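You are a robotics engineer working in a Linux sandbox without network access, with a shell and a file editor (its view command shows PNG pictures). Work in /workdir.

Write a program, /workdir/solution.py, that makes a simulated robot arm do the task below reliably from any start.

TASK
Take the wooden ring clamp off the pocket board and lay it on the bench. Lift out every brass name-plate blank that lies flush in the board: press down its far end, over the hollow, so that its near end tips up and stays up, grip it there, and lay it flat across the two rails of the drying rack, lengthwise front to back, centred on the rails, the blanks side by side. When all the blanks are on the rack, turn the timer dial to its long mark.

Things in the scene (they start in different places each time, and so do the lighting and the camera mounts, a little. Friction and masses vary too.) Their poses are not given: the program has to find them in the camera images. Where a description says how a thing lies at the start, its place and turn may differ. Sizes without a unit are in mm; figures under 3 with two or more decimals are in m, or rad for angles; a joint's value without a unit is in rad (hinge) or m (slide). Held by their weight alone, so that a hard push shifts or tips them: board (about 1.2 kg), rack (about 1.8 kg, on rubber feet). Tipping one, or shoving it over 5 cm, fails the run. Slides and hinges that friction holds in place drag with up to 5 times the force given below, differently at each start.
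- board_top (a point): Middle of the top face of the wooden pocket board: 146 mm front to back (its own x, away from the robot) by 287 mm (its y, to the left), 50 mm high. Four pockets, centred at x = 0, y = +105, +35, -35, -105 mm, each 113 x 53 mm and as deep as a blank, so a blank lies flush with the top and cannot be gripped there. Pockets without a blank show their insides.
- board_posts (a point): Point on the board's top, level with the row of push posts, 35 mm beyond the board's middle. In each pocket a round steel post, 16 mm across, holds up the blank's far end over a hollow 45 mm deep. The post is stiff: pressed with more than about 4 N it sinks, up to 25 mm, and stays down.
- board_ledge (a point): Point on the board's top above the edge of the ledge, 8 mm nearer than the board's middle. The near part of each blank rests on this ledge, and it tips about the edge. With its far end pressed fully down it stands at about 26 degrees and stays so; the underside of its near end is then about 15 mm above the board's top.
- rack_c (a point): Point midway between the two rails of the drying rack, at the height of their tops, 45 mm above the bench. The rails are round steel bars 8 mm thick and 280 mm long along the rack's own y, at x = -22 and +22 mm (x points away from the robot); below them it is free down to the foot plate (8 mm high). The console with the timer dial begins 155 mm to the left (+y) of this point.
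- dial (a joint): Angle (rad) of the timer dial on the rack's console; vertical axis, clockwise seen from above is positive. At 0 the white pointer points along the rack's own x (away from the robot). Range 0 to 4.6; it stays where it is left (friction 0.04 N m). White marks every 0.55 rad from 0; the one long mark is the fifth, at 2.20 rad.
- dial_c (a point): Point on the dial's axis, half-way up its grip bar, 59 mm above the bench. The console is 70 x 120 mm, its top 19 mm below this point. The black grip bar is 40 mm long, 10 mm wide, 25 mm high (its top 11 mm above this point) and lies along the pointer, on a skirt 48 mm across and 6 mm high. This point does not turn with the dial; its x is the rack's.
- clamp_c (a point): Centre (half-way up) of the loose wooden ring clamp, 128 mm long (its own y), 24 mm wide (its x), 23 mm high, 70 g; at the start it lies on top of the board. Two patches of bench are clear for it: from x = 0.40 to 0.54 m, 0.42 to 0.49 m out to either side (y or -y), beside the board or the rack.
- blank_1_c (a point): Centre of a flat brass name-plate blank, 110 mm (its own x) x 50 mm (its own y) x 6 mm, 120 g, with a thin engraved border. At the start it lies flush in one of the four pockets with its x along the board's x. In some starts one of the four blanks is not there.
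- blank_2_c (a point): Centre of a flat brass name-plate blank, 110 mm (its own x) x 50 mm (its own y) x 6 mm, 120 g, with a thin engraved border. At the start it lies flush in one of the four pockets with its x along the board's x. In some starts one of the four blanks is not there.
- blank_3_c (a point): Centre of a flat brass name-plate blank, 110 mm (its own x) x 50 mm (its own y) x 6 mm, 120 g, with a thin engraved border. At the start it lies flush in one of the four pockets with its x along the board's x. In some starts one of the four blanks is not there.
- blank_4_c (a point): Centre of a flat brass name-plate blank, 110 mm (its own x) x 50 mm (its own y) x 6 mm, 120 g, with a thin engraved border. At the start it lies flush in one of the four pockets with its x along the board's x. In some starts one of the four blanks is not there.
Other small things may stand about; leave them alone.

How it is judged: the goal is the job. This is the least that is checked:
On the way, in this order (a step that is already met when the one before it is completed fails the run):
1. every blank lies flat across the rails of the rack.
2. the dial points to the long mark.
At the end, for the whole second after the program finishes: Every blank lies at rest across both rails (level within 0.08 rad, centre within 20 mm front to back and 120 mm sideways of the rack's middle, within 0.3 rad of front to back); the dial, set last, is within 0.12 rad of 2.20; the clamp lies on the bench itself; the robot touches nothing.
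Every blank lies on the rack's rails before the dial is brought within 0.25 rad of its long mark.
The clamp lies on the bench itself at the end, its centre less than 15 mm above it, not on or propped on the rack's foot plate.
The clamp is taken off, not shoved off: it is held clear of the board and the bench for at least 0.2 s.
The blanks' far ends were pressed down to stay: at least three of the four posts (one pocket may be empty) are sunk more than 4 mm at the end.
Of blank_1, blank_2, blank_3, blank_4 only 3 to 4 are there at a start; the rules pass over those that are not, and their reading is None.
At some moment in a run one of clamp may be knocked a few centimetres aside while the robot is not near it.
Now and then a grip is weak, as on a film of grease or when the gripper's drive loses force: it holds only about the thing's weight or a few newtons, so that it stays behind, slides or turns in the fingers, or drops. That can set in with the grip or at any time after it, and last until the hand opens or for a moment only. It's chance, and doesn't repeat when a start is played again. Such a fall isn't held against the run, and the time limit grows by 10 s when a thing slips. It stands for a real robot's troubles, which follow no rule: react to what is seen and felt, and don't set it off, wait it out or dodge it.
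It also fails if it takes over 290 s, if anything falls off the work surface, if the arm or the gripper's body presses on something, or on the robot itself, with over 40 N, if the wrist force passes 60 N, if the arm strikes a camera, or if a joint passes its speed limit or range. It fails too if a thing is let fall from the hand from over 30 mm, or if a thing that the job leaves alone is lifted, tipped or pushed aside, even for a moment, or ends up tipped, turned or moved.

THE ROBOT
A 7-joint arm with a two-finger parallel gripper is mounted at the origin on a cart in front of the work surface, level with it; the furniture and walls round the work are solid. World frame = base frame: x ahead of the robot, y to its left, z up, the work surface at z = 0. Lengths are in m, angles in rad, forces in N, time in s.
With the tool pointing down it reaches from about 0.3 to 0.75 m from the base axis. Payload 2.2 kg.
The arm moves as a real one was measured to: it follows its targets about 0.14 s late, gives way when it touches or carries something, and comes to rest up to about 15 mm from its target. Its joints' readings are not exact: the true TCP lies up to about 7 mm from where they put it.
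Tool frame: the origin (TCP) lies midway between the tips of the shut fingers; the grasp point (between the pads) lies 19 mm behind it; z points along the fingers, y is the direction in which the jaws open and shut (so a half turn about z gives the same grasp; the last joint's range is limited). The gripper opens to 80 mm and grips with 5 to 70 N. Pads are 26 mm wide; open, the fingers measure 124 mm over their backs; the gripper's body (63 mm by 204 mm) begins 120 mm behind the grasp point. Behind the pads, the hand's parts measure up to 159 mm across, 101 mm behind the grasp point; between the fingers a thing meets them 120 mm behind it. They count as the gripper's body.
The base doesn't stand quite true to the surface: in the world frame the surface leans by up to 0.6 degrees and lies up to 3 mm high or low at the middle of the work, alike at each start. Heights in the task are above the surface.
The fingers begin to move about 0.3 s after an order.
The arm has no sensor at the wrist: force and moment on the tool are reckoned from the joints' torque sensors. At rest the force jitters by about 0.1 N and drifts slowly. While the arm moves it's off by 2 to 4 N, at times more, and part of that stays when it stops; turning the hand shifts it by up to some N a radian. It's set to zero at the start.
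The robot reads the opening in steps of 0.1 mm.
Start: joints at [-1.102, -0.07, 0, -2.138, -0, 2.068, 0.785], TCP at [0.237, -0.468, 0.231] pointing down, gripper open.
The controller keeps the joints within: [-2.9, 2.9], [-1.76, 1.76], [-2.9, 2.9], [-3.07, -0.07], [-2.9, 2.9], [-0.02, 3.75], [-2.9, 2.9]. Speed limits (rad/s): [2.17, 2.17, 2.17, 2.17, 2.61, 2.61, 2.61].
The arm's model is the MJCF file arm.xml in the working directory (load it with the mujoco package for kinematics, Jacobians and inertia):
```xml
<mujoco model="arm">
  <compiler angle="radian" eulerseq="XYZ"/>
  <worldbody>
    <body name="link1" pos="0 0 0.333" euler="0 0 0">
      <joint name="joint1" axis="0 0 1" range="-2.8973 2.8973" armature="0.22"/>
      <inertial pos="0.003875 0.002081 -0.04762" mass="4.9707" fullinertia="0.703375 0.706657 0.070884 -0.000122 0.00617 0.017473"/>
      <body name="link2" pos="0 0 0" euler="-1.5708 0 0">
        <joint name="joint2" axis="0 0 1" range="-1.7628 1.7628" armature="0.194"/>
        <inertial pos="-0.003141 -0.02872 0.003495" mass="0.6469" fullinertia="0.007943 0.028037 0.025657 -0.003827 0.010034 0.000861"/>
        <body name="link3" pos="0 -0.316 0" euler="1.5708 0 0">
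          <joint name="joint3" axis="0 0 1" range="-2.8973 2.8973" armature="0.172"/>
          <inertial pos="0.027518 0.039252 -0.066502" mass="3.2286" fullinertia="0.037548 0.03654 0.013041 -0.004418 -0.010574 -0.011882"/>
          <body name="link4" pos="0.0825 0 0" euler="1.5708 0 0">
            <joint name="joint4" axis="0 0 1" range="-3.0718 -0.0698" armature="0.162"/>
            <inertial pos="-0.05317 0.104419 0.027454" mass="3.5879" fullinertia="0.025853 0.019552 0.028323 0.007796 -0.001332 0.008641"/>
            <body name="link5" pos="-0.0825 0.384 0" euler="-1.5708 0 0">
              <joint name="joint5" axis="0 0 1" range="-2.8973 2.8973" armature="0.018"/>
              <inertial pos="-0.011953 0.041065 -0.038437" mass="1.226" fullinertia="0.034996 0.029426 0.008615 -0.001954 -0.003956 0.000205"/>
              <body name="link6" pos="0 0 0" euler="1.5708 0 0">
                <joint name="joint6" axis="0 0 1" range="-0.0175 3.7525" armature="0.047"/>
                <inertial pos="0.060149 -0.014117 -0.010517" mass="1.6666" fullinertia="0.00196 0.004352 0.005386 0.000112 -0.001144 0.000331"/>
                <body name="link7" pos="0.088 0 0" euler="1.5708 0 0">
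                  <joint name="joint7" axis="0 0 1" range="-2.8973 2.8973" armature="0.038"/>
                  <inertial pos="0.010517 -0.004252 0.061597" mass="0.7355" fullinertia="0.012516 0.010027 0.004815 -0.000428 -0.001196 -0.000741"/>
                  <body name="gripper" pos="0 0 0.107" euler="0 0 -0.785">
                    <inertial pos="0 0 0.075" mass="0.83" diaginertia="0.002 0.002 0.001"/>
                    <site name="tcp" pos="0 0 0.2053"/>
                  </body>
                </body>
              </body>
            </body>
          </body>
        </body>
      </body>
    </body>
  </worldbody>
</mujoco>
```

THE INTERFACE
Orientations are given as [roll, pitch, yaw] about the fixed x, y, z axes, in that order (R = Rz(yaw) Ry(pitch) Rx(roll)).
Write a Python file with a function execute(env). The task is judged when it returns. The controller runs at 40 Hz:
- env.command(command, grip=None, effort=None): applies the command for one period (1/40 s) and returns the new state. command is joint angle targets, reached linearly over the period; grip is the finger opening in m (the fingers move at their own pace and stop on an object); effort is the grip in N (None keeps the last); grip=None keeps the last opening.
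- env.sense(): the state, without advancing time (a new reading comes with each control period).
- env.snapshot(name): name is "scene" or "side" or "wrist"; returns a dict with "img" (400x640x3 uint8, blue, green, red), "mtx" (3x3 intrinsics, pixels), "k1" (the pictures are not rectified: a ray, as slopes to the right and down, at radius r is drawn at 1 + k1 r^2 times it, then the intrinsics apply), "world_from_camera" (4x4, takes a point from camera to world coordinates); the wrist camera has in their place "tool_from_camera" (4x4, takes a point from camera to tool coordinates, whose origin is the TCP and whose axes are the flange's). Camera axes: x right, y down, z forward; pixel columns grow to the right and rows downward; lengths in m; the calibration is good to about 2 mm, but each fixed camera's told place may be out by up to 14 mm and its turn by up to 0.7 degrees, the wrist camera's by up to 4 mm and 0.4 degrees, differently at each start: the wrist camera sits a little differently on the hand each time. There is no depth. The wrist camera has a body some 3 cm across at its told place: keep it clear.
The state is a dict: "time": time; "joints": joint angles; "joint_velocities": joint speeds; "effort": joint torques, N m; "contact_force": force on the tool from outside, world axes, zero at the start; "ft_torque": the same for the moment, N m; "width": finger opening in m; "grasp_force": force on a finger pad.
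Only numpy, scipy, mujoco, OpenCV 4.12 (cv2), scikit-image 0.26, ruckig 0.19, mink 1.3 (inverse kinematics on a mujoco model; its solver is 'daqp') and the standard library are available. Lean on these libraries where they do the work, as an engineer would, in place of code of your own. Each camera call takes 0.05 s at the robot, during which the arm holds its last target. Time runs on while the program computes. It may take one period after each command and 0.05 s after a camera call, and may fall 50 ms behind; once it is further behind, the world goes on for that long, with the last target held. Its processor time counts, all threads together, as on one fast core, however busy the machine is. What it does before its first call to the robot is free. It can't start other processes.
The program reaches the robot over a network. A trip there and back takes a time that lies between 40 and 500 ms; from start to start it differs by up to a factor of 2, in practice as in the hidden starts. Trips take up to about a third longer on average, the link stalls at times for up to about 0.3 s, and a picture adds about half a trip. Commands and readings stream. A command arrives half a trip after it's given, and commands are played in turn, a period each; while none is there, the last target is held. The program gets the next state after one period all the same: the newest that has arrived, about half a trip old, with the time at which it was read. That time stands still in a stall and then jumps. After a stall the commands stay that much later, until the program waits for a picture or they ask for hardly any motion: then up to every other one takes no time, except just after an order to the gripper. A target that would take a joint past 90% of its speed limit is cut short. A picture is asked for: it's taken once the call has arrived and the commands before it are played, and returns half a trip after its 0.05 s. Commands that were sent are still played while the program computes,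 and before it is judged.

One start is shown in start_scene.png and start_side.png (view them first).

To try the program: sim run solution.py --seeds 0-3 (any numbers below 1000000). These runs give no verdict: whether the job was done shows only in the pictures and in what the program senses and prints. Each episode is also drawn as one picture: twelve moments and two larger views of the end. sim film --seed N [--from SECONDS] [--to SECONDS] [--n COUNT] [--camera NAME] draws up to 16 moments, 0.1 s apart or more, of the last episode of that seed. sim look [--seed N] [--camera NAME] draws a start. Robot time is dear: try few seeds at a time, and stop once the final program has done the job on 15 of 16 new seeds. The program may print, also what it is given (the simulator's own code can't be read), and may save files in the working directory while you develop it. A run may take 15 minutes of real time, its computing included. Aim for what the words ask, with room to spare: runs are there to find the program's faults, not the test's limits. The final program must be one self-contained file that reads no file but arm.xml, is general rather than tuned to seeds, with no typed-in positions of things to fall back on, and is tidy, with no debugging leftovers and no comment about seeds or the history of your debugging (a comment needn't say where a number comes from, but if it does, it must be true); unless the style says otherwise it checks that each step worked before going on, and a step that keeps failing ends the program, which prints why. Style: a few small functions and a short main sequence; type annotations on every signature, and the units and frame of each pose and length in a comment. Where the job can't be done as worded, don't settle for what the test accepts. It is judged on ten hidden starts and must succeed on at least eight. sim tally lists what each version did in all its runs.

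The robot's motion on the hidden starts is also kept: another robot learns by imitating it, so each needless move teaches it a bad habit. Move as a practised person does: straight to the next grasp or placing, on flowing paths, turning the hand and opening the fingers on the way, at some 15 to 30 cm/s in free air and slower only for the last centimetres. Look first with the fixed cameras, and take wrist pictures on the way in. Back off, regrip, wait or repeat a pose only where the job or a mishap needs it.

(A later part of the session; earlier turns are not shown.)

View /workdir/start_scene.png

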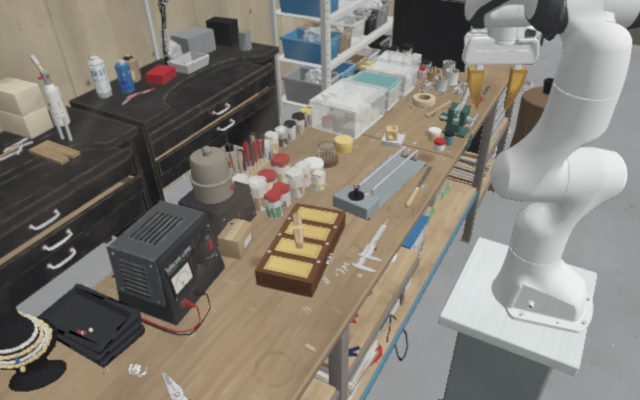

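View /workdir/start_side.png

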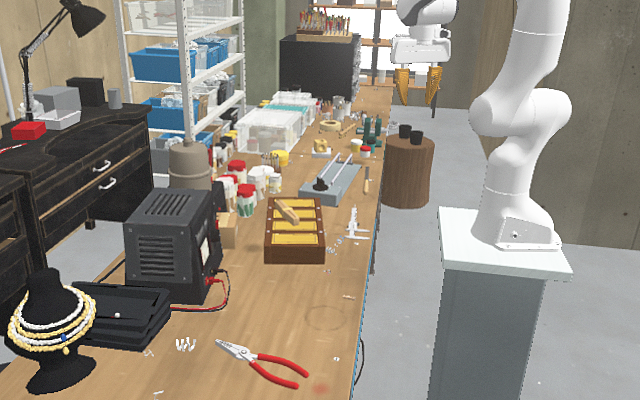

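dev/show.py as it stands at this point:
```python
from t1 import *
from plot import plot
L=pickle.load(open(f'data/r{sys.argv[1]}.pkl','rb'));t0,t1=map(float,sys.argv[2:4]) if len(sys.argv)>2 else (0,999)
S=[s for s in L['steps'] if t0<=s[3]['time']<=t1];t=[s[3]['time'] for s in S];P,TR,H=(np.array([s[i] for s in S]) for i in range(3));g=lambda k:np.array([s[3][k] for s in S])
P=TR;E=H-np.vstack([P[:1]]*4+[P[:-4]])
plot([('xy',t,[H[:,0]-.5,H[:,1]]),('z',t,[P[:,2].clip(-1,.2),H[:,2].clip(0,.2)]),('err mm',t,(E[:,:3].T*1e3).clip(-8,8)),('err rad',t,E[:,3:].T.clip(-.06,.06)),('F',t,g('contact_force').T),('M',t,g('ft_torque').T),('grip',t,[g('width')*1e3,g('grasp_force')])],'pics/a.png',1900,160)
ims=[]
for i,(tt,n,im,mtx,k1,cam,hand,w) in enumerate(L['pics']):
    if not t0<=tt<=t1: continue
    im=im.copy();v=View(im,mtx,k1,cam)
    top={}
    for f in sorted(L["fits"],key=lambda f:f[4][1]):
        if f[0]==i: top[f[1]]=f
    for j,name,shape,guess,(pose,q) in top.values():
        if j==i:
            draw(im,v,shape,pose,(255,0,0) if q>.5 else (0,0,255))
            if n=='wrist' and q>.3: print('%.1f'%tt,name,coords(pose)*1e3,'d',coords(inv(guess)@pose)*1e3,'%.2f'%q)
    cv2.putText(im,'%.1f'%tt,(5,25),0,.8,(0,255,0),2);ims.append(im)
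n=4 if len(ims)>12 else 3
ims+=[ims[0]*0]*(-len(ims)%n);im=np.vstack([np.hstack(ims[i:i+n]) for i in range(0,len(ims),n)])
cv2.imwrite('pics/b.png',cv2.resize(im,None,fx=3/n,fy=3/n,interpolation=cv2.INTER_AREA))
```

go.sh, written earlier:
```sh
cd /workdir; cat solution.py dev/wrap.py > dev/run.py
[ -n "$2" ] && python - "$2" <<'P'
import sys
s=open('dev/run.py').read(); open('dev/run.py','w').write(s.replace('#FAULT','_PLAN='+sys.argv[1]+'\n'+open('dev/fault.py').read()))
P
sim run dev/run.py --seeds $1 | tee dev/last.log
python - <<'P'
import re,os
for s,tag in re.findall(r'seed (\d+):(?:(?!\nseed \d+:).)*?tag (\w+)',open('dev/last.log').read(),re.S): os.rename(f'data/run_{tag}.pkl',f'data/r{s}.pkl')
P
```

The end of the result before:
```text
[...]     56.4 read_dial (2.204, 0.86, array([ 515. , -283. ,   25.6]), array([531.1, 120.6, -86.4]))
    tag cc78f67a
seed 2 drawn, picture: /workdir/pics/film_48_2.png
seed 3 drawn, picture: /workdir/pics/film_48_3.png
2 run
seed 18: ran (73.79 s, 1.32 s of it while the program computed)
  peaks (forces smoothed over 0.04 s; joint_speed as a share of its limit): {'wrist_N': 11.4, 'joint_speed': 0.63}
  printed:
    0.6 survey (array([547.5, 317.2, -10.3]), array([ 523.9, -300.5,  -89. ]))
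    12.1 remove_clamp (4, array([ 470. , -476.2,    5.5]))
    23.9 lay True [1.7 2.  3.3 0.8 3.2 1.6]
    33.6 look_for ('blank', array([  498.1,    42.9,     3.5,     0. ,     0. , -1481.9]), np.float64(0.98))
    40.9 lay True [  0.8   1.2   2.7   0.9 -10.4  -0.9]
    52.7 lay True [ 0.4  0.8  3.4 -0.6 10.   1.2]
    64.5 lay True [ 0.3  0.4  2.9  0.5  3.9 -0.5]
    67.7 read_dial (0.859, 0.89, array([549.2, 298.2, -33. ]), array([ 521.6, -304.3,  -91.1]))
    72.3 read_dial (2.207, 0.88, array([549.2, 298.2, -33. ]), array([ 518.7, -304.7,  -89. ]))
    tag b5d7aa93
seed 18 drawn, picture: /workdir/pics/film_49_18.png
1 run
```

```bash
cd /workdir && cat solution.py && cat dev/go.sh dev/wrap.py && sim tally
```

```bash
cd /workdir && python dev/show.py 3 10 26
```

```text
"""Take the clamp off the pocket board, move the blanks to the rack, set the timer.

Units are m, rad, N and s throughout. A Pose is a 4x4 transform, in the world (base) frame
unless a comment names another. The board's frame is at board_top, the rack's at rack_c.
The hand frame is the tool frame turned half a turn about x: origin at the TCP, z up along
the fingers, y along the jaws, x towards the wrist camera.
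"""
from collections import deque
from collections.abc import Callable, Iterable, Sequence
from contextlib import suppress
from dataclasses import dataclass, replace
from itertools import product
from typing import Any, NamedTuple

import cv2
import mink
import mujoco
import numpy as np
import ruckig
from scipy.interpolate import BSpline
from scipy.ndimage import grey_closing
from scipy.optimize import least_squares
from scipy.spatial.transform import Rotation

Array = np.ndarray
Pose = np.ndarray
Match = tuple[Pose, float]  # a thing's pose, and the share of its outline that the picture bears out
inv = np.linalg.inv


class StepFailed(Exception):
    """A step went wrong and could not be put right."""


# ---------------------------------------------------------------- geometry

def frame(x: float = 0, y: float = 0, z: float = 0, roll: float = 0, pitch: float = 0, yaw: float = 0) -> Pose:
    """A shift (m) and a turn (rad, about the fixed axes) in the parent frame."""
    pose = np.eye(4)
    pose[:3, :3] = Rotation.from_euler("xyz", [roll, pitch, yaw]).as_matrix()
    pose[:3, 3] = x, y, z
    return pose


def coords(pose: Pose, near: float = 0) -> Array:
    """[x, y, z, roll, pitch, yaw] of a pose (m, rad), its yaw within half a turn of `near`."""
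    roll, pitch, yaw = Rotation.from_matrix(pose[:3, :3]).as_euler("xyz")
    return np.array([*pose[:3, 3], roll, pitch, near + (yaw - near + np.pi) % (2 * np.pi) - np.pi])


def apply(pose: Pose, points: Array) -> Array:
    """Points (m) taken from the frame `pose` to its parent."""
    return points @ pose[:3, :3].T + pose[:3, 3]


def above(pose: Pose, height: float) -> Pose:
    """The pose raised by `height` m along world z."""
    return frame(z=height) @ pose


def level(pose: Pose) -> Pose:
    """The pose without its roll and pitch."""
    return frame(*pose[:3, 3], yaw=coords(pose)[5])


def within(pose: Pose, goal: Pose, bounds: Sequence[float]) -> bool:
    """Whether a pose's coords (m, rad) in the frame `goal` are all within +-bounds."""
    return all(abs(coords(inv(goal) @ pose)) < bounds)


def box(size: Sequence[float], centre: Sequence[float] = (0, 0, 0)) -> Array:
    """The eight corners (m) of a box."""
    return (np.array(list(np.ndindex(2, 2, 2))) - 0.5) * size + centre


def lattice(extent: Sequence[float], cell: float) -> Array:
    """Rows and columns of points, `cell` m apart, out to +-extent (m) in x and y."""
    rows, cols = (round(length / cell) for length in extent)
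    return np.moveaxis(np.mgrid[-rows:rows + 1, -cols:cols + 1, 0:1][..., 0], 0, -1) * cell


def ramp(value: Array, zero: float, one: float) -> Array:
    return np.clip((value - zero) / (one - zero), 0, 1)


# ---------------------------------------------------------------- what things look like

def ratio(bgr: Array, channel: int) -> Array:
    """Blue (channel 0) or red (channel 2) over green."""
    return (bgr[..., channel] + 3) / (bgr[..., 1] + 3)


def brass(bgr: Array) -> Array:
    return ramp(bgr @ np.float32([-1, 2, -1]), 5, 45)


def dark_wood(bgr: Array) -> Array:
    return (ramp(ratio(bgr, 2), 1.25, 1.55) + ramp(bgr[..., 1], 120, 65)) / 2 * ramp(ratio(bgr, 2), 1.05, 1.15)


def pale_wood(bgr: Array) -> Array:
    return ramp(abs(ratio(bgr, 0) - 0.73), 0.17, 0.09) * ramp(bgr[..., 1], 105, 145)


def grey(bgr: Array) -> Array:
    return ramp(ratio(bgr, 0) - ratio(bgr, 2), -0.42, 0) * ramp(bgr[..., 1], 35, 60)


def white(bgr: Array) -> Array:
    return ramp(bgr[..., 1], 40, 210)


def orange(bgr: Array) -> Array:
    return 2 * (bgr[..., 1] - bgr[..., 0]) / (bgr[..., 1] + 10)


class Model(NamedTuple):
    name: str
    tint: Callable[[Array], Array]  # BGR colours -> about 1 on the thing, 0 around it
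    solids: list[Array]  # convex, given by their corners (m) in the thing's own frame


BOARD = Model("board", dark_wood, [box((0.146, 0.287, 0.05), (0, 0, -0.025))])
RACK = Model("rack", grey, [box((0.12, 0.368, 0.005), (0, 0.041, -0.0395)),  # foot plate
                            box((0.12, 0.07, 0.037), (0, 0.19, -0.0235))])  # console
BLANK = Model("blank", brass, [box((0.11, 0.05, 0.006))])  # about its centre
CLAMP = Model("clamp", pale_wood, [np.vstack([box((0.012, 0.022, 0.022)),  # about its centre, x along it
                                              box((0.121, 0.015, 0.02))])])
POINTER = Model("dial's pointer", white, [box((0.018, 0.003, 0), (0.01, 0, 0.011))])  # about dial_c, x along it
RAILS_AND_DIAL = [box((0.008, 0.28, 0.008), (-0.022, 0, -0.004)), box((0.008, 0.28, 0.008), (0.022, 0, -0.004)),
                  box((0.044, 0.044, 0.03), (0, 0.19, 0.01))]  # m, rack frame
FINGER = ((0.004, 0.0005), (0.04, 0.0196), (0.075, 0.0323), (0.123, 0.0391))  # m: hand z, thickness there

POCKETS = [frame(y=y) for y in (-0.105, -0.035, 0.035, 0.105)]  # their mouths, board frame
FLUSH = frame(z=-0.003)  # a blank at the start, pocket frame
TIPPED = frame(-0.008, 0, -0.006, pitch=0.24) @ frame(0.008, 0, 0.003)  # as measured with its post fully down
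DIAL = frame(0, 0.19, 0.014)  # dial_c, rack frame
LONG_MARK = 2.2  # rad, clockwise from the rack's x
BLANK_GRIPS = (-0.043, 0, 0.043)  # m, blank x of the grips that keep the fingers off the rails
CRUISE = 0.11  # m, world z of the hand on its way across the bench
TRIES = 6


def fingers(opening: float) -> Model:
    """Both fingers, `opening` m apart, in the hand frame."""
    left = np.vstack([box((0.026, thick, 0), (0, (opening + thick - 0.0011) / 2, z)) for z, thick in FINGER])
    return Model("fingers", orange, [left, left * (1, -1, 1)])


def finger_points(opening: float) -> Array:
    """Points (m, hand frame) over the tapered ends of the fingers, for judging the room they need."""
    left = np.vstack([box((min(0.026, 6 * z), z / 2, 0), (0, opening / 2 + z / 4, z))
                      for z in np.arange(0, 0.06, 0.005)])
    return np.vstack([left, left * (1, -1, 1)])


def underside(model: Model) -> Array:
    """Points (m, its own frame) over the underside of the blank or the clamp."""
    x, y, z = model.solids[0].max(0)
    return lattice((x, y), 0.005).reshape(-1, 3) - (0, 0, z)


# ---------------------------------------------------------------- vision

@dataclass
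class View:
    """A picture (float BGR, NaN where hidden), its lens and the camera's pose."""
    img: Array
    mtx: Array
    k1: float
    camera: Pose

    def project(self, pose: Pose, points: Array) -> Array:
        """Pixels of points (m) given in the frame `pose`."""
        rays = apply(inv(self.camera) @ pose, points)
        slopes = np.clip(rays[..., :2] / rays[..., 2:].clip(0.01), -1.8, 1.8)
        bent = slopes * (1 + self.k1 * (slopes ** 2).sum(-1, keepdims=True))
        return bent * self.mtx.diagonal()[:2] + self.mtx[:2, 2]

    def sample(self, pixels: Array) -> Array:
        return cv2.remap(self.img, np.float32(pixels), None, cv2.INTER_LINEAR, borderValue=(np.nan,) * 3)

    def hide(self, model: Model, pose: Pose) -> None:
        for solid in model.solids:
            hull = cv2.convexHull(np.int32(self.project(pose, solid).round()))
            cv2.fillConvexPoly(self.img, hull, (np.nan,) * 3)
            cv2.polylines(self.img, [hull], True, (np.nan,) * 3, 4)


def develop(shot: dict[str, Any], camera: Pose) -> View:
    """A snapshot as a View, its exposure evened out on the bench's wood."""
    view = View(np.float32(shot["img"]), np.array(shot["mtx"]), shot["k1"], np.array(camera))
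    some = view.sample(view.project(frame(0.5), lattice((0.15, 0.55), 0.01)))
    wood = (abs(ratio(some, 0) - 0.74) < 0.1) & (abs(ratio(some, 2) - 1.2) < 0.12)
    view.img *= 120 / np.median(some[wood][:, 1]) if wood.any() else 1
    return view


def best(matches: Iterable[Match]) -> Match:
    return max(matches, key=lambda match: match[1])


def search(view: View, model: Model, plane: Pose, extent: Sequence[float], turn: float, cell: float,
           holes: Sequence[Array] = ()) -> Pose:
    """Best match of a thing's plan, less any `holes`, in the xy plane of the frame `plane`.

    Tries +-extent (m, in squares of `cell` m) and +-turn (rad) in that frame.
    """
    half = np.int32(abs(np.vstack(model.solids))[:, :2].max(0) / cell) + 5
    plan = np.zeros(2 * half + 1, np.float32)
    for solids, value in ((model.solids, 1), (holes, 0.1)):
        for solid in solids:
            cv2.fillConvexPoly(plan, cv2.convexHull(np.int32(solid[:, 1::-1] / cell) + half[::-1]), value)
    grid = lattice(extent, cell)
    flat = np.nan_to_num(model.tint(view.sample(view.project(plane, grid))))
    matches = []
    for yaw in np.arange(-turn, turn, 0.07):
        spin = cv2.getRotationMatrix2D((flat.shape[1] // 2, flat.shape[0] // 2), -np.degrees(yaw), 1)
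        scores = cv2.matchTemplate(cv2.warpAffine(flat, spin, flat.shape[::-1]), plan, cv2.TM_CCOEFF)
        _, score, _, (col, row) = cv2.minMaxLoc(scores)
        matches.append((score, yaw, row + half[0], col + half[1]))
    _, yaw, row, col = max(matches)
    return plane @ frame(yaw=yaw) @ frame(*grid[row, col])


def outline(view: View, model: Model, pose: Pose) -> tuple[Array, Array]:
    """Points (m, its own frame) along a thing's silhouette, and the outward normals in the picture."""
    points, normals = [], []
    for solid in model.solids:
        pixels = view.project(pose, solid)
        hull = cv2.convexHull(np.float32(pixels), returnPoints=False).ravel()
        for a, b in zip(hull, np.roll(hull, -1)):
            du, dv = pixels[b] - pixels[a]
            length = max(np.hypot(du, dv), 3)
            points.append(np.linspace(solid[a], solid[b], int(length / 3) + 2)[1:-1])
            normals.append(np.tile([dv / length, -du / length], (len(points[-1]), 1)))
    return np.vstack(points), np.vstack(normals)


def fit(view: View, model: Model, guess: Pose, slack: Sequence[float], reaches: Sequence[int] = (12, 6, 3)) -> Match:
    """Pull a thing's silhouette onto the picture's edges, sought within `reaches` pixels in turn.

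    `slack` is the likely error of `guess`, as coords (m, rad) in its own frame.
    """
    shift, pose = np.zeros(6), guess
    for reach in reaches:
        points, normals = outline(view, model, pose)
        steps = np.arange(-reach - 1, reach + 1.1, 0.5)
        probes = view.project(pose, points)[:, None] + steps[:, None] * normals[:, None]
        profiles = model.tint(view.sample(probes))
        profiles = np.maximum(profiles, grey_closing(np.nan_to_num(profiles), (1, 7)))  # bridge engraved lines
        drops = np.nan_to_num(profiles[:, :-4] - profiles[:, 4:]) * (1 - 0.3 * (steps[2:-2] / reach) ** 2)
        edges, found = probes[np.arange(len(points)), drops.argmax(1) + 2], drops.max(1) > 0.2

        def misses(trial: Array) -> Array:
            return ((view.project(guess @ frame(*trial * slack), points) - edges) * normals).sum(1)[found]

        shift = least_squares(lambda trial: np.r_[np.arctan(misses(trial) * 3 / reach), trial],
                              shift, method="lm", ftol=1e-3).x
        pose = guess @ frame(*shift * slack)
    visible = max(np.isfinite(profiles).any(1).sum(), len(points) / 2)
    return pose, ramp(abs(misses(shift)), 2.5, 0).sum() / visible


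def find_standing(view: View, model: Model, height: float, plan_height: float, holes: Sequence[Array] = ()) -> Match:
    """The board or the rack, anywhere in the arm's reach. Heights (m, world z) of its frame and its plainest face."""
    match = search(view, model, frame(0.52, 0, plan_height), (0.25, 0.62), 0.6, 0.004, holes)
    return best(fit(view, model, match @ frame(0, y, height - plan_height), (0.02, 0.02, 0.001, 0, 0, 0.1), (8, 4, 3))
                for y in (-0.07, 0, 0.07))  # the match may be a pocket or the console out


def refine(view: View, model: Model, guess: Pose, rough: bool) -> Pose:
    """Pose of the board or the rack from a wrist picture; a `rough` guess may be some cm out, most of all in y."""
    pose, share = fit(view, model, level(guess), (0.003, 0.003, 0.001, 0.003, 0.003, 0.01), (6, 3))
    if not rough:
        return pose if share > 0.3 else guess
    others = [fit(view, model, level(guess) @ frame(y=y), (0.02, 0.02, 0.002, 0.003, 0.003, 0.08), (32, 16, 6, 3))
              for y in (-0.045, -0.015, 0.015, 0.045)]
    pose, share = best([(pose, share), *others])
    if share < 0.4:
        raise StepFailed(f"the wrist camera does not find the {model.name}")
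    return pose


def find_loose(view: View, model: Model, near: Pose) -> Match:
    """The blank or the clamp, lying any way up within 0.2 m of `near`."""
    reaches = (16, 10, 6, 3, 2)
    flat, flat_share = best(fit(view, model, search(view, model, frame(*near[:2, 3], z), (0.26, 0.26), 1.57, 0.003),
                                (0.015, 0.015, 0.015, 0, 0, 0.15), reaches) for z in (0.015, 0.055))
    pose, share = best(fit(view, model, flat @ frame(0, 0, 0, *tilt), (0.015, 0.015, 0.015, 0.3, 0.3, 0.15), reaches)
                       for tilt in ((0.7, 0), (-0.7, 0), (0, 0.25), (0, -0.25), (0, 0.7), (0, -0.7)))
    least_tilt = (np.inf, 0.3) if model is CLAMP else (0.12, 0.07)  # rad of roll and pitch that can be told from level
    tilted = share > flat_share + 0.06 and any(abs(coords(pose)[3:5]) > least_tilt)
    return (pose, share) if tilted else (flat, flat_share)


# ---------------------------------------------------------------- arm

def mid_yaw(pose: Pose) -> float:
    """The hand's yaw (rad, world) that puts the last joint in the middle of its range at this place."""
    return np.arctan2(pose[1, 3], pose[0, 3]) + np.pi / 4


class Arm:
    """Moves the hand along smooth paths, making up for the servo's lag, friction and sag."""
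    PERIOD = 0.025  # s
    FLIP = frame(roll=np.pi)  # tool frame <-> hand frame
    METRIC = np.array([1, 1, 1, 0.25, 0.25, 0.17])  # m of path per m or rad of each coordinate
    BLEND = np.hanning(11)[1:-1] / 5  # weights that smooth the path over time
    # The servo, as fitted to recorded motion: a spring and a damper in each joint (N m/rad,
    # N m s/rad) and at the flange (also N/m, N s/m), and each joint's friction and load (N m).
    JOINT_SPRING = np.diag([46, 29, 40, 24, 23, 27, 3.5])
    JOINT_DAMPER = np.diag([5.8, 5.9, 5.9, 5.1, 2.1, 2.5, 0.4])
    FLANGE_SPRING = np.diag([410] * 3 + [11.6] * 3)
    FLANGE_DAMPER = np.diag([38.6] * 3 + [1.46] * 3)
    FRICTION = np.array([1.1, 1.36, 0.45, 0.9, 0.58, 0.34, 0.22])
    LOAD = np.array([-0.24, -1.15, 0.13, 0.46, 0.06, 0, 0])

    def __init__(self, env: Any) -> None:
        self.model = mujoco.MjModel.from_xml_path("arm.xml")
        self.model.opt.gravity[:] = 0
< truncated lines 322-551 >
...(view)
        for other in others:
            view.hide(BLANK, other.pose)
        pose, share = find_loose(view, model, frame(x, y))
        sightings.append((rest(bench, model, pose, view.camera), share))
        if share > 0.7:
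            break
    pose, share = best(sightings)
    if share < 0.45:
        raise StepFailed(f"the {model.name} cannot be found")
    return pose


def see_hold(view: View, hand: Pose, held: Pose) -> Pose:
    """The hand's pose in the frame of the blank it holds, which may have swung down from `held` (hand frame)."""
    swings = np.sign(held[0, 3]) * np.arange(0, 1.5, 0.35)  # rad about the jaws' axis
    seen, share = best(fit(view, BLANK, hand @ frame(pitch=swing) @ held, (0.005, 0.002, 0.005, 0.05, 0.15, 0.03))
                       for swing in swings)
    return inv(seen) @ hand if share > 0.55 else inv(held)


def read_dial(arm: Arm, bench: Bench) -> float:
    """The dial's angle (rad, clockwise from the rack's x), from a wrist picture."""
    view = arm.look()
    bench.see_rack(view)
    strip = lattice((0.006, 0.006), 0.0012) + (0.01, 0, 0.011)  # m, pointer's frame: over it and beside it

    def ridge(pose: Pose) -> float:
        across = np.nan_to_num(white(view.sample(view.project(pose, strip)))).mean(0)
        return np.minimum(across[2:-2] - across[:-4], across[2:-2] - across[4:]).max()

    guess = max((bench.rack @ DIAL @ frame(yaw=-angle) for angle in np.arange(0, 4.7, 0.05)), key=ridge)
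    pointer, share = fit(view, POINTER, guess, (0.002, 0.002, 0, 0, 0, 0.3), (4, 3, 2, 2))
    if share < 0.45:
        raise StepFailed(f"the {POINTER.name} cannot be seen")
    return -coords(inv(bench.rack) @ pointer, -LONG_MARK)[5]


# ---------------------------------------------------------------- the job

def plan_grip(bench: Bench, thing: Pose, places: Sequence[float], opening: float) -> tuple[Pose, bool]:
    """Hand pose across a thing, at the best of `places` (m, its x), and whether fingers `opening` m apart fit."""
    out, _, height, roll, pitch, _ = coords(thing)
    lean = np.clip(pitch, -0.22, -0.22 if out > 0.57 and height < 0.03 else 0.22)  # keeps the camera off the clutter
    turn = frame(roll=np.clip(roll, -0.45, 0.45) - roll, pitch=np.clip(lean - pitch, -0.35, 0.35))
    points = apply(turn, finger_points(opening + 0.004))

    def overlap(x: float, z: float) -> float:  # m, with the TCP at x, z of the thing's frame
        return max(-0.0005 - bench.clearance(apply(thing, points + (x, 0, z))), 0)

    def cost(x: float, z: float) -> float:  # deep, central, and not far out among the things at the back
        return z + 2 * overlap(x, z) + 0.03 * abs(x) + 0.15 * max(thing[0] @ (x, 0, z, 1) - 0.59, 0)

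    x, z = min(product(places, np.arange(-0.008, -0.0029, 0.0005)), key=lambda option: cost(*option))
    return thing @ frame(x, 0, z) @ turn, overlap(x, z) < 0.002 and abs(roll) < 0.75


def carry(arm: Arm, goal: Pose, snag: float = np.inf) -> bool:
    """Take what is gripped to `goal`, or high above it after a sideways pull of `snag` N. False if it slips."""
    start, idle = arm.hand(), arm.state["contact_force"]

    def barely_lifted() -> bool:
        return np.linalg.norm(arm.asked[-1][:3] - start[:3, 3]) < 0.025

    def trouble() -> bool:
        pull = np.hypot(*(arm.state["contact_force"] - idle)[:2])
        return arm.empty() or pull > snag or (arm.weak() and barely_lifted())

    if not arm.travel(goal, stop=trouble) and not arm.empty():
        if barely_lifted():
            arm.move(start)
            return False
        arm.move(above(arm.hand(), 0.05), above(arm.hand(), 0.1), above(goal, 0.08), stop=arm.empty)
    return not arm.empty()


def clamp_spot(bench: Bench) -> Pose:
    """Pose for the clamp in one of the two clear patches: on the board's side if the fingers have room there."""
    side = np.sign(bench.board[1, 3] - bench.rack[1, 3])
    spots = [frame(0.47, side * y, bench.height() + 0.0115) for y in (0.455, 0.477, -0.477, 0.488, -0.488)]
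    points = np.vstack([finger_points(0.034), underside(CLAMP) * (1.1, 1.6, 0)])
    return max(spots, key=lambda spot: min(bench.clearance(apply(spot, points)), 0.004))


def find_clamp(view: View, board: Pose) -> Pose | None:
    """The clamp's pose if it lies on top of the board."""
    match = search(view, CLAMP, board @ frame(z=0.02, yaw=np.pi / 2), (0.22, 0.12), 1.2, 0.002)
    clamp, share = fit(view, CLAMP, above(match, -0.0085), (0.005, 0.005, 0, 0, 0, 0.08), (6, 3))
    return clamp if share > 0.5 else None


def remove_clamp(arm: Arm, bench: Bench) -> None:
    """Look the board over on the way in, then lay the clamp on the bench."""
    arm.travel(bench.board @ frame(z=0.11, yaw=np.copysign(np.pi / 2, bench.board[1, 3])) @ frame(-0.02), opening=0.055)
    view = arm.look()
    bench.see_board(view)
    bench.blanks = list_blanks(view, bench)
    clamp = find_clamp(view, bench.board)
    for attempt in range(TRIES):
        if attempt or clamp is None:
            clamp = look_for(arm, bench, CLAMP)
        clamp = clamp @ frame(roll=-coords(clamp)[3])
        clamp = min(clamp, clamp @ frame(yaw=np.pi), key=arm.turn_to)
        grip, _ = plan_grip(bench, clamp, [0], 0.045)
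        place = clamp_spot(bench) @ inv(clamp) @ grip
        arm.move(above(grip, 0.06), above(grip, 0.02), grip, opening=0.045)
        carried = arm.grip(0.024, 40) and carry(arm, place)
        if not arm.empty():
            arm.open_to(0.034)
            if carried and abs(arm.hand() - place)[2, 3] < 0.007:
                return
    raise StepFailed("the clamp keeps slipping from the fingers")


def tip_up(arm: Arm, bench: Bench, blank: Blank) -> bool:
    """Press a flush blank's far end down until its post stops; True if it went down."""
    arm.travel(blank.pose @ frame(0.03, 0, 0.038), opening=0)
    bench.see_board(arm.look())
    pocket = blank.pose @ inv(FLUSH)
    spot, idle = pocket @ frame(0.036), arm.state["contact_force"][2]
    arm.move(above(spot, 0.02), spot)
    drag = 0.0  # N that the post takes while it sinks
    for push in np.arange(0, 36, 0.5):
        arm.step(coords(above(spot, -min(push / 500, 0.011))), push)
        depth, force = (spot - arm.hand())[2, 3], arm.state["contact_force"][2] - idle  # m below the top; N
        drag = force if depth < 0.0055 else drag
        if depth > 0.007 and force > max(1.2 * drag + 4, 11):
            break
    for push in np.linspace(push, 0, 5):
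        arm.step(arm.asked[-1], push)
    if depth > 0.007:
        blank.pose = pocket @ TIPPED
    return depth > 0.007


def slide_clear(arm: Arm, bench: Bench, pose: Pose) -> bool:
    """Drag a fallen blank with the fingertips to the nearest place with room to grip it, if there is one."""
    flat = level(above(pose, bench.height() + 0.003 - pose[2, 3]))
    for shift in sorted(lattice((0.12, 0.06), 0.015).reshape(-1, 3), key=np.linalg.norm)[1:]:  # m, blank frame
        goal = flat @ frame(*shift)
        if (0.42 < goal[0, 3] < 0.58 and bench.clearance(apply(above(goal, 0.006), underside(BLANK))) > 0.002
                and plan_grip(bench, goal, BLANK_GRIPS, 0.076)[1]):
            touch = level(above(pose, 0.003))
            arm.open_to(0)
            arm.move(above(touch, 0.08), above(touch, 0.04), touch)
            arm.move(above(goal, 0.003), speed=0.06, push=6)
            return True
    return False


def lay(arm: Arm, bench: Bench, blank: Blank, held: Pose) -> bool:
    """Lay the blank, gripped at `held` (hand frame), on its slot; True if it is then seen lying there."""
    view = arm.look()
    bench.see_rack(view)
    slot, hold = bench.slot(blank), see_hold(view, arm.hand(), held)
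    hanging = coords(hold)[4] < -0.7
    if hanging:  # lift it off the rails and see how it hangs then
        arm.move(above(arm.hand(), 0.16 - arm.hand()[2, 3]), stop=arm.empty)
        hold = see_hold(arm.look(), arm.hand(), held)
    droop = max(-0.25 - coords(hold)[4], 0)  # rad more than the hand may lean: the far rail levers it level
    place = slot @ hold @ frame(pitch=droop)
    touch = slot @ frame(0.022, pitch=droop) @ frame(-0.022) @ hold
    way = (above(touch, 0.06), touch, touch) if hanging else (above(place, 0.025),)
    if not arm.move(*way, place, speed=0.15, stop=arm.empty):
        return False
    arm.open_to(0.06)
    view = arm.look()
    bench.see_laid(view)
    blank.pose, share = fit(view, BLANK, slot, (0.01, 0.005, 0.002, 0.02, 0.1, 0.1))
    return share > 0.5 and bench.racked(blank)


def transfer(arm: Arm, bench: Bench, blank: Blank) -> None:
    """One try at getting a blank from where it lies to the rack; notes where it ends up."""
    blank.tries += 1
    if blank.tries > TRIES:
        raise StepFailed(f"a blank is not on the rack after {TRIES} tries")
    flush = bench.flush(blank.pose)
    if flush and not tip_up(arm, bench, blank):
        return
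    grip, fits = plan_grip(bench, blank.pose, BLANK_GRIPS, 0.064)
    if fits or not slide_clear(arm, bench, blank.pose):
        arm.opening = 0.064
        if flush:
            arm.move(above(arm.hand(), 0.012), above(arm.hand(), 0.04), above(grip, 0.03), above(grip, 0.012), grip,
                     speed=0.16)
        else:
            arm.travel(above(grip, -0.001))
        held = inv(grip) @ blank.pose  # hand frame
        held = frame(pitch=2.4 * held[0, 3]) @ held  # held by its end, it sags about 0.1 rad
        over = above(bench.slot(blank) @ inv(held), 0.045)
        if arm.grip(0.05, 30) and carry(arm, over, snag=13) and lay(arm, bench, blank, held):
            return
        if not arm.empty():
            arm.open_to(0.06)
    blank.pose = look_for(arm, bench, BLANK, [other for other in bench.blanks if other is not blank])


def set_dial(arm: Arm, bench: Bench) -> None:
    """Turn the dial to its long mark by the grip bar, and lift the hand off."""
    def hand_at(angle: float, height: float = 0) -> Pose:  # dial angle (rad); m above the grip
        return bench.rack @ DIAL @ frame(z=height - 0.008, yaw=np.pi - angle)

    arm.travel(hand_at(LONG_MARK / 4, 0.055), opening=0.04)
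    angle = read_dial(arm, bench)
    for _ in range(TRIES):
        arm.move(hand_at(angle, 0.035), hand_at(angle, 0.015), hand_at(angle), opening=0.028)
        if arm.grip(0.01, 30):
            arm.move(hand_at(LONG_MARK + 0.02), speed=0.22)  # the pads give a little
        arm.open_to(0.028)
        arm.move(above(arm.hand(), 0.055), opening=0.04)
        angle = read_dial(arm, bench)
        if abs(angle - LONG_MARK) < 0.07:
            return
    raise StepFailed(f"the dial stays at {angle:.2f} rad")


def execute(env: Any) -> None:
    cv2.setNumThreads(1)
    arm = Arm(env)
    try:
        bench = survey(arm)
        remove_clamp(arm, bench)
        while waiting := [blank for blank in bench.blanks if not bench.racked(blank)]:
            transfer(arm, bench, waiting[0])
        set_dial(arm, bench)
    except StepFailed as why:
        print(f"Stopped: {why}")
cd /workdir; cat solution.py dev/wrap.py > dev/run.py
[ -n "$2" ] && python - "$2" <<'P'
import sys
s=open('dev/run.py').read(); open('dev/run.py','w').write(s.replace('#FAULT','_PLAN='+sys.argv[1]+'\n'+open('dev/fault.py').read()))
P
sim run dev/run.py --seeds $1 | tee dev/last.log
python - <<'P'
import re,os
for s,tag in re.findall(r'seed (\d+):(?:(?!\nseed \d+:).)*?tag (\w+)',open('dev/last.log').read(),re.S): os.rename(f'data/run_{tag}.pkl',f'data/r{s}.pkl')
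P

# ---- dev wrapper
import pickle as _pk, zlib as _z, traceback as _tb
_L={'steps':[],'pics':[],'fits':[],'ev':[]}
np.set_printoptions(precision=1,suppress=True,linewidth=170)
_fit,_step,_look,_exec=fit,Arm.step,Arm.look,execute
def fit(view,model,guess,*a,**k):
    r=_fit(view,model,guess,*a,**k); _L['fits'].append((len(_L['pics'])-1,model.tint.__name__,model.solids,guess,r)); return r
def _s(self,p,*a):
    _step(self,p,*a); _L['steps'].append((p,self.BLEND@self.asked,coords(self.hand(),p[5]),self.state,self.opening,self.wanted.q))
def _l(self,name='wrist'):
    v=_look(self,name); _L['pics'].append((self.state['time'],name,_L['raw'],v.mtx,v.k1,v.camera,self.hand(),self.state['width'])); return v
Arm.step,Arm.look=_s,_l
def _trace(name,show):
    f=globals()[name]
    def g(arm,*a,**k):
        r=f(arm,*a,**k); print('%.1f'%arm.state['time'],name,show(r,arm,*a)); return r
    globals()[name]=g
_trace('look_for',lambda r,arm,b,n,*a:(n.name,coords(r)*1e3,round(max(f[4][1] for f in _L['fits'][-8:]),2)))
_trace('survey',lambda r,arm:(coords(r.board)[[0,1,5]]*1e3,coords(r.rack)[[0,1,5]]*1e3))
_trace('slide_clear',lambda r,arm,*a:(r,arm.asked[-1][:3]*1e3))
_trace('read_dial',lambda r,arm,b:(round(float(r),3),round(float(_L['fits'][-1][4][1]),2),coords(b.board)[[0,1,5]]*1e3,coords(b.rack)[[0,1,5]]*1e3))
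_trace('remove_clamp',lambda r,arm,b:(len(b.blanks),arm.hand()[:3,3]*1e3))
_trace('lay',lambda r,arm,b,k,h:'%s %s'%(r,coords(inv(b.slot(k))@k.pose)*1e3))
class _Env:
    def __init__(s,e): s.e=e; s.sense=e.sense; s.command=e.command
    def snapshot(s,n):
        r=s.e.snapshot(n); _L['raw']=r['img']; return r
#FAULT
def execute(env):
    try: _exec(_Env(env))
    except Exception: print(_tb.format_exc())
    tag='%08x'%_z.crc32(_L['raw'].tobytes()); _pk.dump(_L,open(f'/workdir/data/run_{tag}.pkl','wb')); print('tag',tag)
versions 1-4: 26 runs
version 5, dev/run.py: 1 runs, on seeds 1; peak wrist force 27 N, highest fall 0 mm, largest shift of a thing to be left alone 0 mm
version 6, dev/run.py: 1 runs, on seeds 7; peak wrist force 24 N, highest fall 0 mm, largest shift of a thing to be left alone 0 mm
version 7, dev/run.py: 1 runs, on seeds 3; peak wrist force 41 N, highest fall 0 mm, largest shift of a thing to be left alone 0 mm
version 8, dev/run.py: 4 runs, on seeds 4-7; peak wrist force 29 N, highest fall 2 mm, largest shift of a thing to be left alone 4 mm
version 9, dev/run.py: 2 runs, on seeds 9-10; peak wrist force 7 N, highest fall 42 mm, largest shift of a thing to be left alone 0 mm
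version 10, dev/run.py: 2 runs, on seeds 9-10; peak wrist force 14 N, highest fall 11 mm, largest shift of a thing to be left alone 27 mm
version 11, dev/run.py: 2 runs, on seeds 9-10; peak wrist force 14 N, highest fall 40 mm, largest shift of a thing to be left alone 2 mm
version 12, dev/run.py: 2 runs, on seeds 12-13; peak wrist force 15 N, highest fall 28 mm, largest shift of a thing to be left alone 1 mm
version 13, dev/run.py: 1 runs, on seeds 12; peak wrist force 14 N, highest fall 5 mm, largest shift of a thing to be left alone 1 mm
version 14, dev/run.py: 4 runs, on seeds 2,15,18-19; peak wrist force 18 N, highest fall 2 mm, largest shift of a thing to be left alone 0 mm
version 15, dev/run.py: 2 runs, on seeds 2-3; peak wrist force 18 N, highest fall 0 mm, largest shift of a thing to be left alone 1 mm
version 16, dev/run.py: 1 runs, on seeds 18; peak wrist force 11 N, highest fall 22 mm, largest shift of a thing to be left alone 0 mm
The program as it stands hasn't run.
```

```text
10.1 dark_wood [ 514.4 -284.    52.3   -4.4   -8.4   33.7] d [-3.1 13.5  0.6 -4.4 -8.4  1.6] 0.83
15.6 grey [534.6 123.4  45.2  -0.3  -0.  -88.3] d [ -0.5  13.6   0.2  -0.3  -0.  -17.2] 0.69
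15.6 dark_wood [ 515.1 -283.7   51.8   -6.4   -5.5   32.7] d [ 0.7  0.2 -0.6 -6.4 -5.5 -1.1] 0.87
15.6 brass [ 513.7 -177.3   45.2   -1.9  259.5   35.1] d [ 2.   0.1 -0.4 -3.   9.5  4.3] 1.00
19.9 grey [534.6 123.6  45.1  -0.5  -0.4 -87.7] d [-0.   0.2 -0.1 -0.5 -0.4  0.5] 0.67
19.9 dark_wood [ 515.1 -283.2   51.7   -6.5   -6.1   31.4] d [ 0.  15.5 -0.1 -6.5 -6.1 -1.3] 0.86
19.9 brass [ 514.  -176.9   45.7   -4.8  261.7   28.8] d [ 2.  -0.  -0.6 -4.3 11.7 -2.1] 0.99
24.5 brass [ 538.3  189.6   91.6  -10.1  -44.5 -107.7] d [ -1.7  -0.7   0.5  -7.  -48.7 -19.5] 0.93
24.5 grey [531.8 123.6  43.7  -1.6  -2.7 -87.6] d [-2.8 14.8 -1.4 -1.6 -2.7  0.2] 0.55
26.0 brass [538.  191.6  49.   -3.    5.5 -84.3] d [ 0.3  0.2  2.5 -1.4  8.3  3.3] 0.94
```

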